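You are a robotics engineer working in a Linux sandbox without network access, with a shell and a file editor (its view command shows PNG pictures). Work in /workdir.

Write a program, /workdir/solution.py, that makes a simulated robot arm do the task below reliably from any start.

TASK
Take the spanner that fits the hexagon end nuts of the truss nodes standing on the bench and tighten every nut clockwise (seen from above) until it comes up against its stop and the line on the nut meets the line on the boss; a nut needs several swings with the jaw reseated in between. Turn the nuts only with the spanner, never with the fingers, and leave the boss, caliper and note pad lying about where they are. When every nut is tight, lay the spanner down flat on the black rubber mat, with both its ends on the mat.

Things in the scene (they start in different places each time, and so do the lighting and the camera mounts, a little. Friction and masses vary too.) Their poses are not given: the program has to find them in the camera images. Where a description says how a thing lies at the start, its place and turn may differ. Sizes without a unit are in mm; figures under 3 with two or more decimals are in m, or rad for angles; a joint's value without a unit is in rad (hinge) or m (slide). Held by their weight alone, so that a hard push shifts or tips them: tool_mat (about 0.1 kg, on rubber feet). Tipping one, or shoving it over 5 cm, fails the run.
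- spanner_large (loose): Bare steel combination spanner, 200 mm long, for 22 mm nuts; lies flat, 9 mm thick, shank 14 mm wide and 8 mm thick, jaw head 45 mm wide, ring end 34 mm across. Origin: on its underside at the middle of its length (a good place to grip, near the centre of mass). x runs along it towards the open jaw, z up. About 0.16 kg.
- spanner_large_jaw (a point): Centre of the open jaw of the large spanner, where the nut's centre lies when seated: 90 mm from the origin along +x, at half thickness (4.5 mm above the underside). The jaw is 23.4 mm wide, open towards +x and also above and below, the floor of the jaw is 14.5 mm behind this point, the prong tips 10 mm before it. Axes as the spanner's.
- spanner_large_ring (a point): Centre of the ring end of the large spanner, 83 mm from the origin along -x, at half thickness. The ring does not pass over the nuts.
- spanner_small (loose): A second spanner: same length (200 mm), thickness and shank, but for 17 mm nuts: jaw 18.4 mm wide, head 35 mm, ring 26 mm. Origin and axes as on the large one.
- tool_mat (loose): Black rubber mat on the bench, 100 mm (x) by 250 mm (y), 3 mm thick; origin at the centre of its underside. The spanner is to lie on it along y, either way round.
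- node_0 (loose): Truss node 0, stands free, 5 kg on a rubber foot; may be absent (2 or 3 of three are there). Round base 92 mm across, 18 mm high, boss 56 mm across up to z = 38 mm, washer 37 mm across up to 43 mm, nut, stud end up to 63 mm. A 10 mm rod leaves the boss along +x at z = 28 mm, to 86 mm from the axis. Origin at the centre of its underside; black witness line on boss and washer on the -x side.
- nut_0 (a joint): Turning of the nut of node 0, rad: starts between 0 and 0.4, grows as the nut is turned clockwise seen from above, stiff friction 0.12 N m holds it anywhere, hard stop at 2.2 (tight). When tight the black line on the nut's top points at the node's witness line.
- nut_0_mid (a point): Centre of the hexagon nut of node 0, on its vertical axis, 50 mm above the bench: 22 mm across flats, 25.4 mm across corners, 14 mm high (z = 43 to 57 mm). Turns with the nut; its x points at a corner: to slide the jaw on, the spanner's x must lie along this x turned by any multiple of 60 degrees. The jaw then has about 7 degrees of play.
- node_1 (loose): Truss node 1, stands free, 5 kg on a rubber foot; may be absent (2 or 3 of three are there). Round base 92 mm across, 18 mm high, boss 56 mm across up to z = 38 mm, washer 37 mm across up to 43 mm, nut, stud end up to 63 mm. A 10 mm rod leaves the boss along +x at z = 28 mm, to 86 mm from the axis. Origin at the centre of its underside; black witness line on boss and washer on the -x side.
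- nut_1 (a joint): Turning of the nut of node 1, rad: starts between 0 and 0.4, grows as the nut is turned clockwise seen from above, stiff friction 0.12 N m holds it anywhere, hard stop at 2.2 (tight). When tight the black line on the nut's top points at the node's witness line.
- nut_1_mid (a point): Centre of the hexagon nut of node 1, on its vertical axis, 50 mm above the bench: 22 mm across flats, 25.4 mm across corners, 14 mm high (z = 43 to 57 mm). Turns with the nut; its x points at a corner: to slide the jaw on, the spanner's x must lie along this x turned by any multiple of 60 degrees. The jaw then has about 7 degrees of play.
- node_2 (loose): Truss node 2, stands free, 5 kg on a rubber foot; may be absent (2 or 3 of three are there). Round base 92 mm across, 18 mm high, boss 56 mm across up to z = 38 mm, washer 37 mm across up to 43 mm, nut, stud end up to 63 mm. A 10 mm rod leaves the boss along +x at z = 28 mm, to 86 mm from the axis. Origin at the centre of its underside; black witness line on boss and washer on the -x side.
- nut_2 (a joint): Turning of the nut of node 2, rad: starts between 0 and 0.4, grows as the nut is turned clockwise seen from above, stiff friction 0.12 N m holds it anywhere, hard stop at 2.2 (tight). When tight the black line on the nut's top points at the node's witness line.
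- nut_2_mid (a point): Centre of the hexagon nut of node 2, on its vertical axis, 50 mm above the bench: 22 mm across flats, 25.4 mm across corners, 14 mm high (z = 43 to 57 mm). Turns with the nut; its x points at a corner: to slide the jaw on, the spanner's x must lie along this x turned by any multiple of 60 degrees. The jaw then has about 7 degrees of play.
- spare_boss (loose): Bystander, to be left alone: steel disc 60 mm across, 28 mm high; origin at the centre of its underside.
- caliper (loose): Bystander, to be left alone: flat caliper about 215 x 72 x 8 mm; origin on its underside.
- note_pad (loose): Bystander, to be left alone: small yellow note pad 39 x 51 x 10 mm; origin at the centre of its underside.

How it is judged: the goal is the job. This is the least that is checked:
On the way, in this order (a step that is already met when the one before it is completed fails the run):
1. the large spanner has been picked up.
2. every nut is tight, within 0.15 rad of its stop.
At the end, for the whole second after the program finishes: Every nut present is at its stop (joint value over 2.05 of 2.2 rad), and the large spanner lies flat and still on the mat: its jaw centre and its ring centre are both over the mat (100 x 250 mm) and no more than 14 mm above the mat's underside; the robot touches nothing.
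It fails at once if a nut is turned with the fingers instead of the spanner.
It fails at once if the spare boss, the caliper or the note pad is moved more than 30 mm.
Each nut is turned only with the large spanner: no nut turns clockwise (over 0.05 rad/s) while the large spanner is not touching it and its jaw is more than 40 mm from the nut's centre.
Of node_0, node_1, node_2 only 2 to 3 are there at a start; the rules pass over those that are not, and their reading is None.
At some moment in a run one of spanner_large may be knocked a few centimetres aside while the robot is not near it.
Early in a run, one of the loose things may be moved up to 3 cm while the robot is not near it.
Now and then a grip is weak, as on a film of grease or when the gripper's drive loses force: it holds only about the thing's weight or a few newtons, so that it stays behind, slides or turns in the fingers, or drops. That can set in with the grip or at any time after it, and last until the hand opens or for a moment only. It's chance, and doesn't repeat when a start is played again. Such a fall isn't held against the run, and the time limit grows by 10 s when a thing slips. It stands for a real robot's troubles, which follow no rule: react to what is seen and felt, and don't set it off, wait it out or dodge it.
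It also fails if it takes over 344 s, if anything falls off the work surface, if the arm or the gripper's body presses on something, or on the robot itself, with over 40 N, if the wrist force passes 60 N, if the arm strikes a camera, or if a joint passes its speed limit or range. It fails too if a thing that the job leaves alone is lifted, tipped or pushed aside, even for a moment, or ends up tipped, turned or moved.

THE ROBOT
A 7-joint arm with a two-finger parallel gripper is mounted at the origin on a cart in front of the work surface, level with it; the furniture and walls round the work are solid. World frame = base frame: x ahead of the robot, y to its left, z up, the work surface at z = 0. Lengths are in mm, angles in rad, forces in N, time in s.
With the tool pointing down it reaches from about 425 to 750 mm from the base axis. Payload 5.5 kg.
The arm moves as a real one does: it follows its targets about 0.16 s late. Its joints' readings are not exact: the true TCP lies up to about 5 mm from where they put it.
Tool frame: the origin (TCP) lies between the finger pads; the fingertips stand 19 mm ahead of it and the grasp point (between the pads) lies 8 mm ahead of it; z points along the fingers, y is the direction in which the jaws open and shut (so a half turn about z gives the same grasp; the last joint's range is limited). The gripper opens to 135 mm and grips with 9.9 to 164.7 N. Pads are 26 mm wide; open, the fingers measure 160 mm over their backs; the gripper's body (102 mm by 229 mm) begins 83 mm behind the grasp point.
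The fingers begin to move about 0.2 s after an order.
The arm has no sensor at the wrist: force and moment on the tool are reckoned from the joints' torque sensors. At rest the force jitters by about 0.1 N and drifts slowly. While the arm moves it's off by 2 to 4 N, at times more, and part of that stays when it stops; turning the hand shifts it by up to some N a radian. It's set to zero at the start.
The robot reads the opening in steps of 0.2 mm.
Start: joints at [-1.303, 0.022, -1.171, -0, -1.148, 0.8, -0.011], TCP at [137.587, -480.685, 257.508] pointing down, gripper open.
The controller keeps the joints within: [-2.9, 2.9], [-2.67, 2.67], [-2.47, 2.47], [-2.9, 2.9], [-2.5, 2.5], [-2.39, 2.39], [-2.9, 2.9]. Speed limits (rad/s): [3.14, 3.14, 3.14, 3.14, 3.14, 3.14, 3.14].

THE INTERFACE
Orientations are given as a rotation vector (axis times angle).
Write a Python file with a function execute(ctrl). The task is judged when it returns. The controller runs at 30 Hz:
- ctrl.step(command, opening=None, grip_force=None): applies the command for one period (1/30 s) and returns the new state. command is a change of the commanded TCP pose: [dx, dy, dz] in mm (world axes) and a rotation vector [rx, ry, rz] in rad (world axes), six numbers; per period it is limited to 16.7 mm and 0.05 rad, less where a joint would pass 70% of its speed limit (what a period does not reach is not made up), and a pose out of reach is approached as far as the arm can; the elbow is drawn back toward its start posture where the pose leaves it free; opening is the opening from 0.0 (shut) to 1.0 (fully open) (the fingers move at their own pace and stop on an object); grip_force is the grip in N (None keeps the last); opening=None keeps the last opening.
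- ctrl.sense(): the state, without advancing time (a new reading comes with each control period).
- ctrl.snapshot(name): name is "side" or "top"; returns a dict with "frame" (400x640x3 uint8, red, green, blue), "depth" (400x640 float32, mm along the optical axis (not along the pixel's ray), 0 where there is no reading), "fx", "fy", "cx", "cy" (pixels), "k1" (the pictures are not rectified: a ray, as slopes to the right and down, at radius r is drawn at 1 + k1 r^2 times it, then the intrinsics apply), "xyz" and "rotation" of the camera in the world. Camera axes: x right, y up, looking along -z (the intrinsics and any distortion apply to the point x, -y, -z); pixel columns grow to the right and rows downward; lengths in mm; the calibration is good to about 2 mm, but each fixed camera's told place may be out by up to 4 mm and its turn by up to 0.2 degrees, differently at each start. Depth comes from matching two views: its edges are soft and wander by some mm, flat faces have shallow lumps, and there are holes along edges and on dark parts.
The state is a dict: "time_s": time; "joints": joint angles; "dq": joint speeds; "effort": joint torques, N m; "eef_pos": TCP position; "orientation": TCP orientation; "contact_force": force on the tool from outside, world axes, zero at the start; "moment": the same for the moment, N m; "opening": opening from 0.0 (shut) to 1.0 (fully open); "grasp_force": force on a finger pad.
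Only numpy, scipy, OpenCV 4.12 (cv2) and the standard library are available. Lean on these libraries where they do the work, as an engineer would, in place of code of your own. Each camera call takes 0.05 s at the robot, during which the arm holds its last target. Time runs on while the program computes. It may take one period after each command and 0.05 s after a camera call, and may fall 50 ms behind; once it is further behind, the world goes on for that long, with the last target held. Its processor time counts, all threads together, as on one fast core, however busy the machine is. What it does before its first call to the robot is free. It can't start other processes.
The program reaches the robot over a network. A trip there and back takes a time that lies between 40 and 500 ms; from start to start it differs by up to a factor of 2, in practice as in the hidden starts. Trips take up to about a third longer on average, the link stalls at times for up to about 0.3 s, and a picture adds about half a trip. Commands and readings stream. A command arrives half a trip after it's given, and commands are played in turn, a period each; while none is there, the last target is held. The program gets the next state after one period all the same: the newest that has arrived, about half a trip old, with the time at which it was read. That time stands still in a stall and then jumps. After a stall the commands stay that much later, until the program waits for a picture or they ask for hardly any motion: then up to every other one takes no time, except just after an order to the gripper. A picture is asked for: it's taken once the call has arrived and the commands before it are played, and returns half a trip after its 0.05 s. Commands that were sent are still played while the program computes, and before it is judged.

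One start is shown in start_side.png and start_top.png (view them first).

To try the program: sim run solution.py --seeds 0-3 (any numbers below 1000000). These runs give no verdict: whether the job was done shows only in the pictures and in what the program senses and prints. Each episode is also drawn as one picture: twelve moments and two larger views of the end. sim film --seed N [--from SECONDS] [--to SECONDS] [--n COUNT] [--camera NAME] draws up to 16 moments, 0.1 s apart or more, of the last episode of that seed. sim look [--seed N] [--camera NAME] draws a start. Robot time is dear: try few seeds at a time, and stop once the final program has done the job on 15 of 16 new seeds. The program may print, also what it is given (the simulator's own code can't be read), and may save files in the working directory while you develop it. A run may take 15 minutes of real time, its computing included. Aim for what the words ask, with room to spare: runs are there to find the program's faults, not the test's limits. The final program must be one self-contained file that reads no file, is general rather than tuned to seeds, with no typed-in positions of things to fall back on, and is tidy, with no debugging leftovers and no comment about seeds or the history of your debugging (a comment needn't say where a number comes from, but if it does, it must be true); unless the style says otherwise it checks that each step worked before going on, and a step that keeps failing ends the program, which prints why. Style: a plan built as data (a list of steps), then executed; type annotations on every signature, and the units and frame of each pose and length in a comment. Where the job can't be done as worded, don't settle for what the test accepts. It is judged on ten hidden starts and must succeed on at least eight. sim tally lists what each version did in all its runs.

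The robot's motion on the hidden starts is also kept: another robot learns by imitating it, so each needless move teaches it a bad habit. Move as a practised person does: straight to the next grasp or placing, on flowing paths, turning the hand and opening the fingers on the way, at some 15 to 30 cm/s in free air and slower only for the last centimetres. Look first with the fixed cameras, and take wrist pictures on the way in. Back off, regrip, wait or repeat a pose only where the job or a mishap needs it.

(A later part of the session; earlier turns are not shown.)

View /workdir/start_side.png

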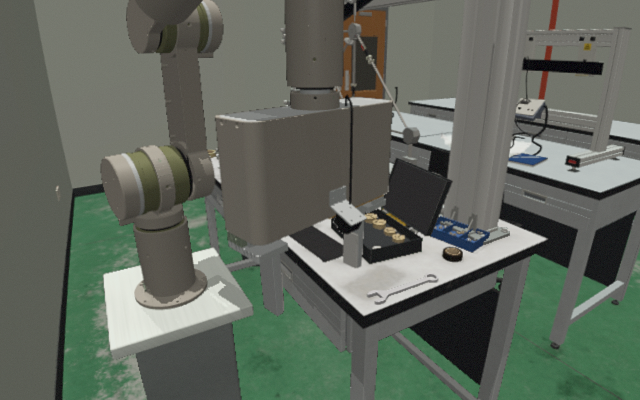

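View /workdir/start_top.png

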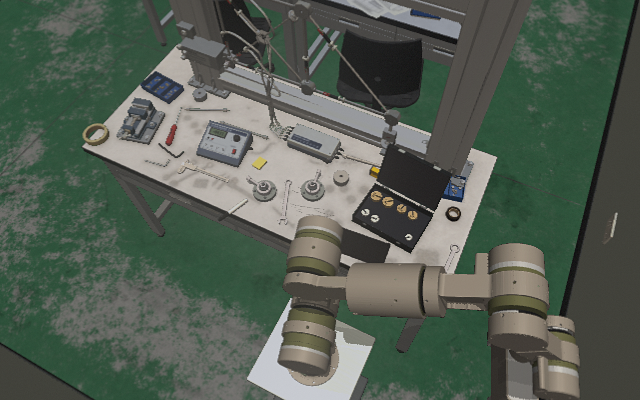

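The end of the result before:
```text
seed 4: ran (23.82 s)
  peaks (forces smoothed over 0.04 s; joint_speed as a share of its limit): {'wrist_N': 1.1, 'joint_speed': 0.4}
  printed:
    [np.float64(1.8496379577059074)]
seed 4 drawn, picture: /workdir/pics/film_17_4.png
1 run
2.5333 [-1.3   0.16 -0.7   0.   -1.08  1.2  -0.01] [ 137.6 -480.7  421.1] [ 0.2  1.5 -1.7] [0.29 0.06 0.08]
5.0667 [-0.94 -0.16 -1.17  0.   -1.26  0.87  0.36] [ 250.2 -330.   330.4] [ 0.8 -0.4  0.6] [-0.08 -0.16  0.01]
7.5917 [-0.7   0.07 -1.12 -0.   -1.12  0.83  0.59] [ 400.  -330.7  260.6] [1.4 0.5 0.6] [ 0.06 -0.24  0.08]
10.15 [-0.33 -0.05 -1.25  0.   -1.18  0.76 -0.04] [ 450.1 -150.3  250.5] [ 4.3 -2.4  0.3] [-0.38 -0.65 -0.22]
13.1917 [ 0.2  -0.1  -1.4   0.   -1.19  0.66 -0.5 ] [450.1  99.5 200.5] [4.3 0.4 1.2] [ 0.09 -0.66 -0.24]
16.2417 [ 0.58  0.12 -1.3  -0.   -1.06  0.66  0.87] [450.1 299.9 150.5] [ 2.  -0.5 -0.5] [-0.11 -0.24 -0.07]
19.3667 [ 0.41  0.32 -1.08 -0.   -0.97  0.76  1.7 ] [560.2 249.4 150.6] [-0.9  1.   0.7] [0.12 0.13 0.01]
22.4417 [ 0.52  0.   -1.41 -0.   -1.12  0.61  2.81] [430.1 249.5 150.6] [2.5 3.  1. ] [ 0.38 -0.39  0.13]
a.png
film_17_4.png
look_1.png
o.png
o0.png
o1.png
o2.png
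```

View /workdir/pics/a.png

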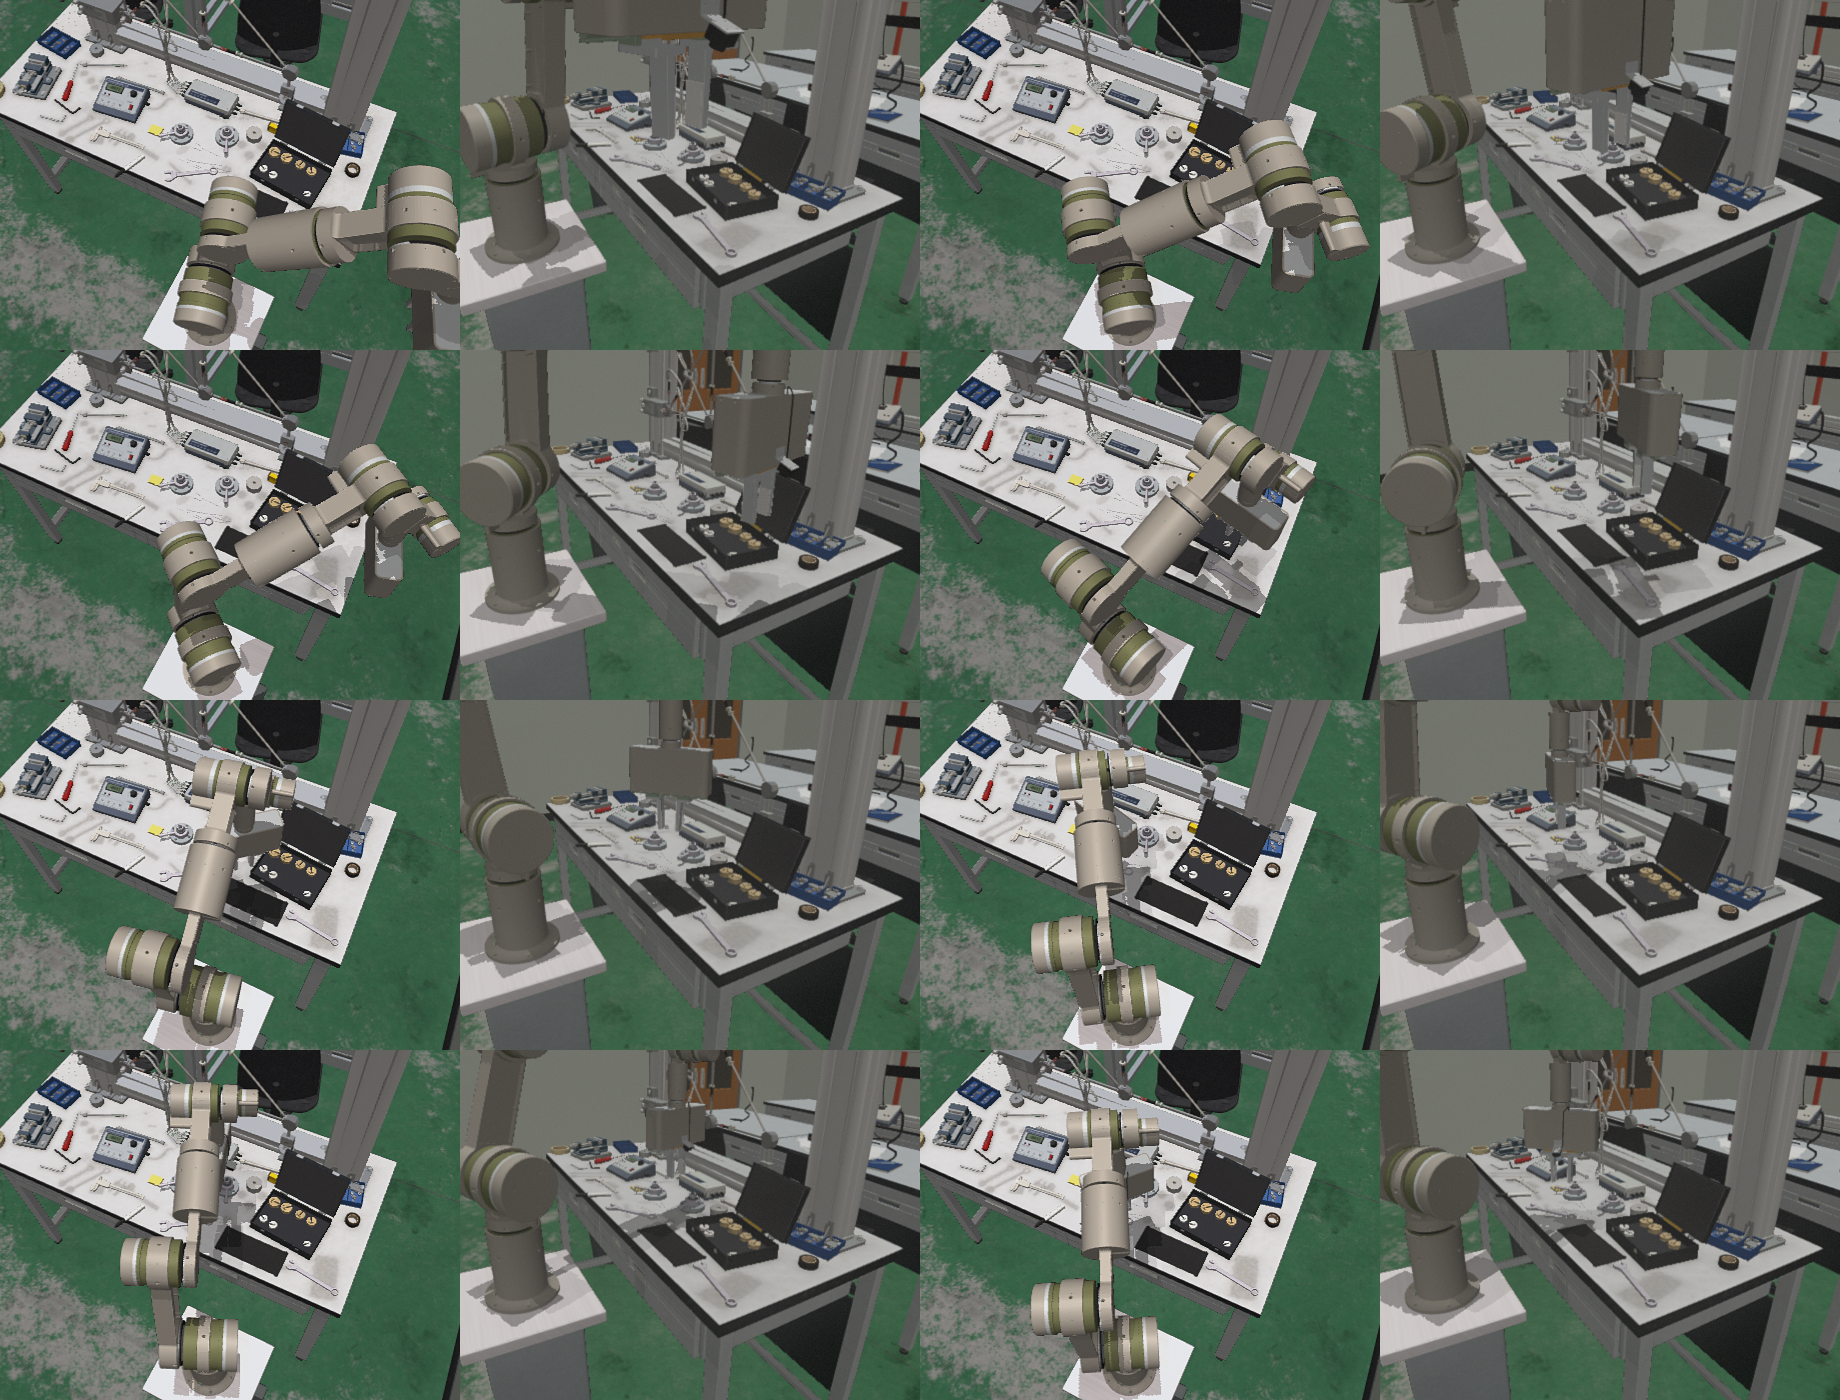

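```bash
cd /workdir; python3 -c "import matplotlib; print(matplotlib.__version__)"; cat > plot.py <<'E'
import numpy as np, cv2
COL=[(0,0,220),(0,150,0),(220,0,0),(0,160,220),(160,0,160),(120,120,0),(0,0,0)]
def plot(t,rows,fn='pics/p.png',W=1800,H=210,marks=()):
    ims=[]; t=np.array(t)
    for name,Y in rows:
        Y=np.array(Y,float); Y=Y.reshape(len(t),-1)
        im=np.full((H,W,3),255,'u1'); lo,hi=np.nanmin(Y),np.nanmax(Y); hi+=1e-9
        fx=lambda x:(60+(x-t[0])/(t[-1]-t[0])*(W-70)); fy=lambda y:H-12-(y-lo)/(hi-lo)*(H-24)
        def ticks(a,b,n):
            s=10**np.floor(np.log10((b-a)/n)); s*= [m for m in (1,2,5,10) if (b-a)/(s*m)<=n*1.3][0]
            return np.arange(np.ceil(a/s)*s,b,s)
        for y in ticks(lo,hi,7):
            cv2.line(im,(60,int(fy(y))),(W,int(fy(y))),(225,225,225)); cv2.putText(im,'%.4g'%(round(y,8)),(2,int(fy(y))+4),0,.4,(0,0,0))
        for x in ticks(t[0],t[-1],25):
            cv2.line(im,(int(fx(x)),0),(int(fx(x)),H),(225,225,225)); cv2.putText(im,'%.4g'%x,(int(fx(x)),H-1),0,.35,(0,0,0))
        for k in range(Y.shape[1]): cv2.polylines(im,[(np.c_[fx(t),fy(Y[:,k])]*16).astype('i4')],False,COL[k%7],1,cv2.LINE_AA,4)
        cv2.putText(im,name,(70,14),0,.5,(0,0,0)); im[-1]=0; ims.append(im)
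    cv2.imwrite(fn,np.vstack(ims))
E
python3 - <<'E'
import pickle,numpy as np
from plot import plot
log,pics=pickle.load(open('logs/e1.pkl','rb'))
S=[l[2] for l in log]; g=lambda k:np.array([s[k] for s in S])
plot(g('time_s'),[('pos',g('eef_pos')),('err',np.array([l[0] for l in log])-g('eef_pos')),('F',g('contact_force')),('M',g('moment')),('dq',g('dq')),('eff7',g('effort')[:,[3,5,6]]),('op',g('opening'))])
E
```

View /workdir/pics/p.png

View /workdir/pics/film_17_4.png

```text
Traceback (most recent call last):
  File "<string>", line 1, in <module>
    import matplotlib; print(matplotlib.__version__)
    ^^^^^^^^^^^^^^^^^
ModuleNotFoundError: No module named 'matplotlib'
```

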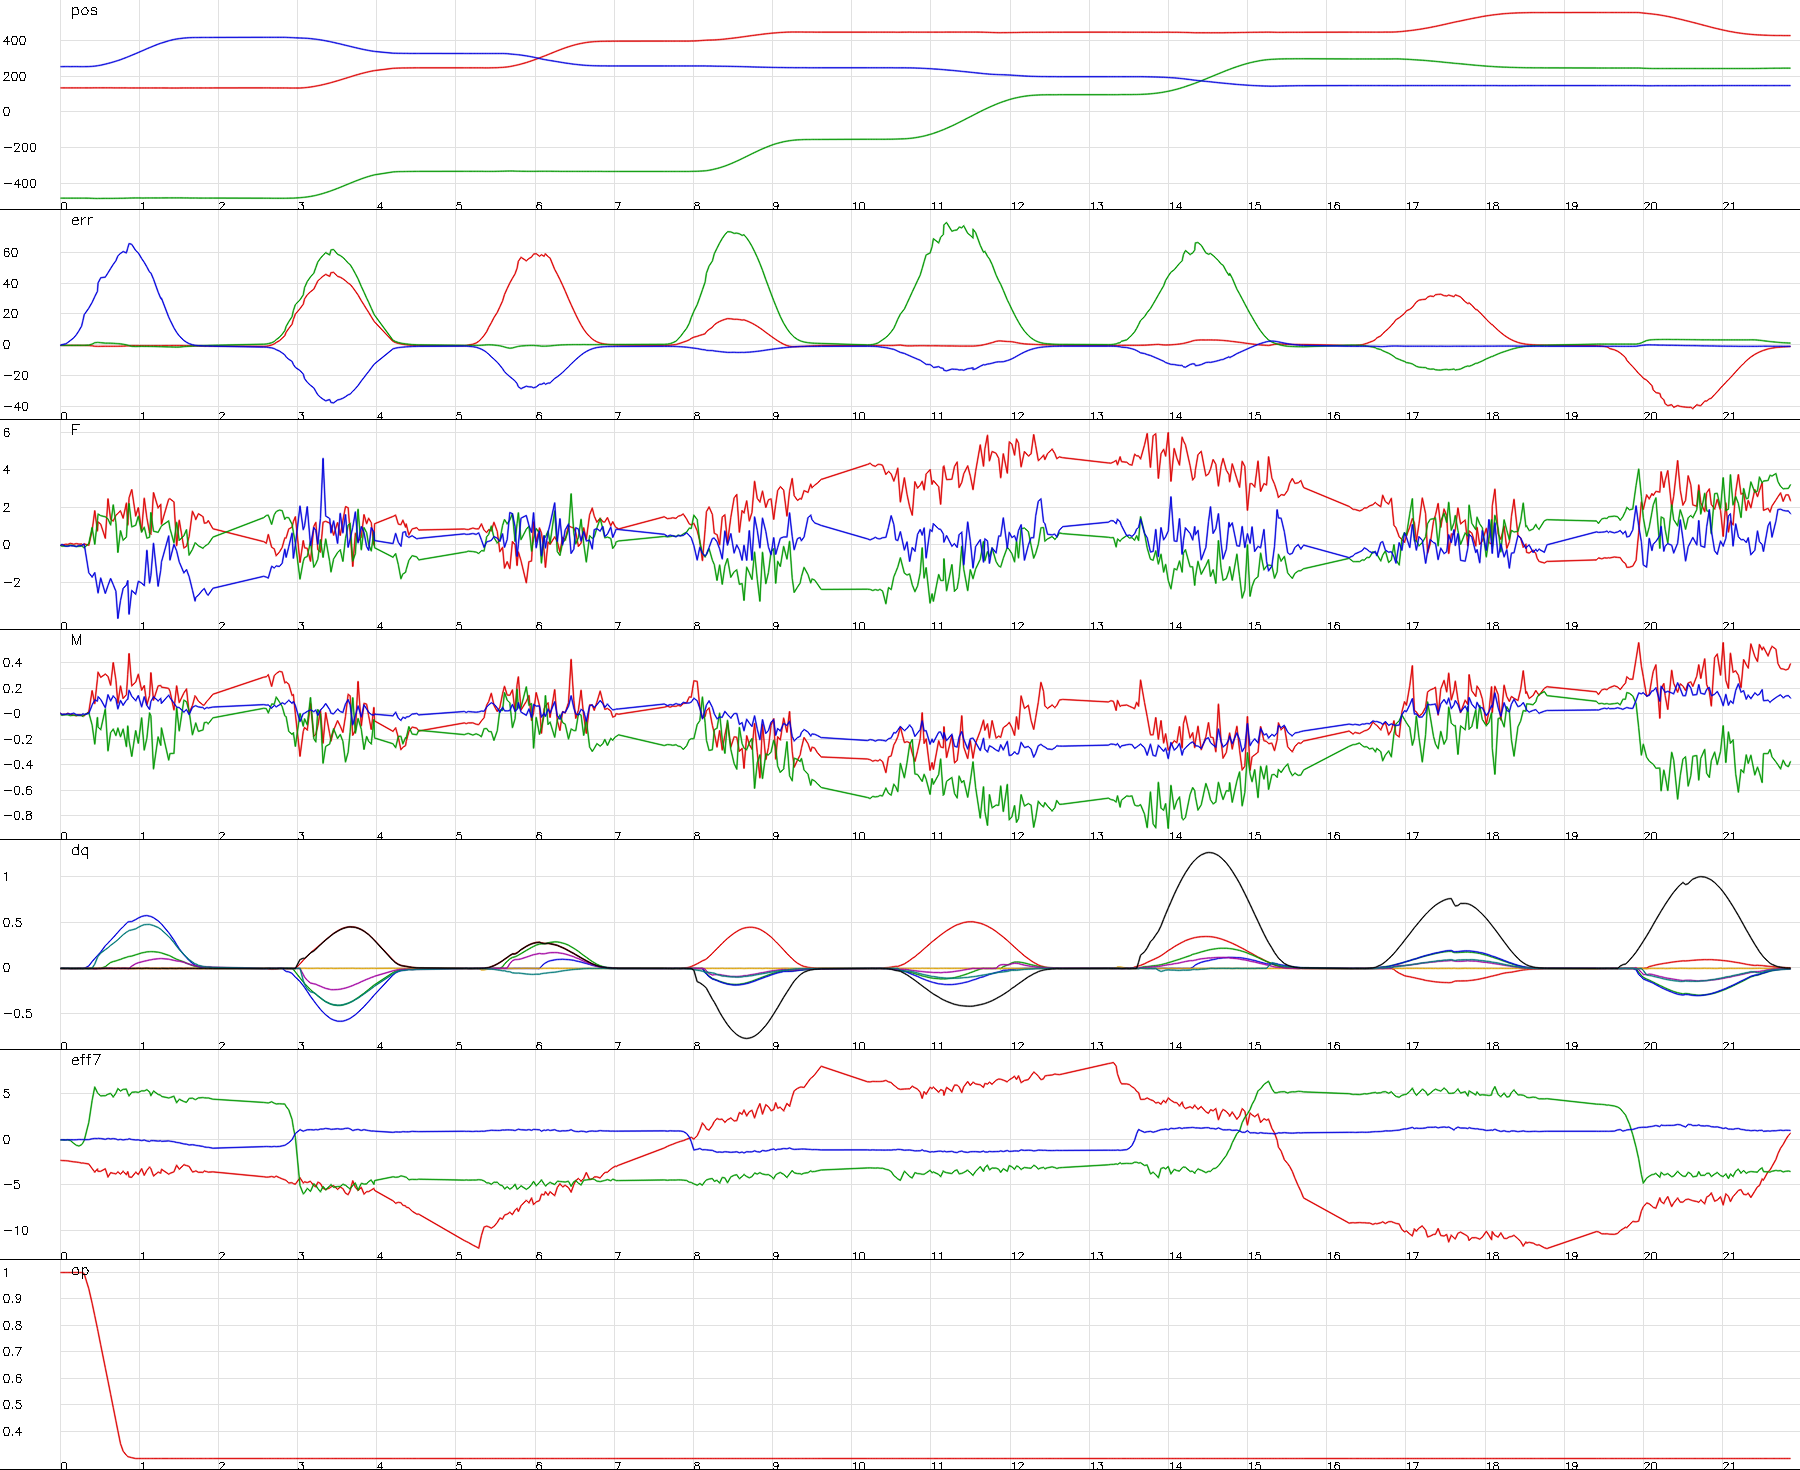

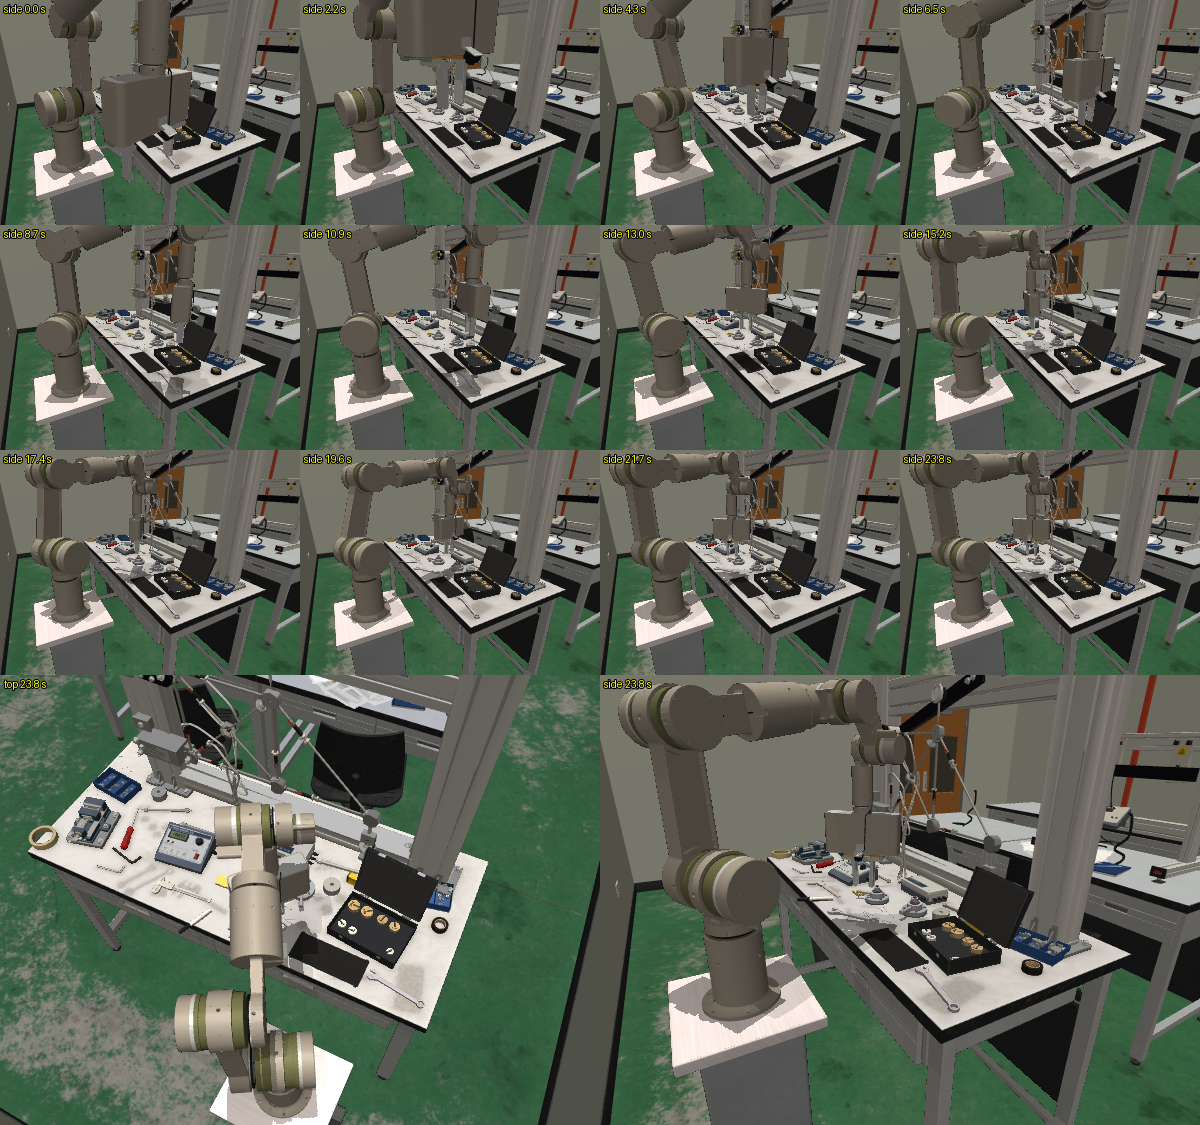

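```bash
cd /workdir; python3 - <<'E'
from ortho import *
log,pics=pickle.load(open('logs/e1.pkl','rb'))
ims=[np.hstack([ortho(c,c['frame'],x0=300,x1=800,y0=-450,y1=600,s=1.1)[...,::-1] for c in p[:2]]) for p in pics[:4]]
cv2.imwrite('pics/a.png',np.vstack(ims))
c=pics[3][1]; z=cloud(c)[...,2]; z[c['depth']==0]=-20
a=cv2.applyColorMap(np.clip((z+20)*3,0,255).astype('u1'),cv2.COLORMAP_TURBO)
cv2.imwrite('pics/b.png',cv2.resize(np.vstack([c['frame'][140:320,200:480,::-1],a[140:320,200:480]]),None,fx=5,fy=5,interpolation=cv2.INTER_NEAREST))
E
```

View /workdir/pics/a.png

View /workdir/pics/b.png

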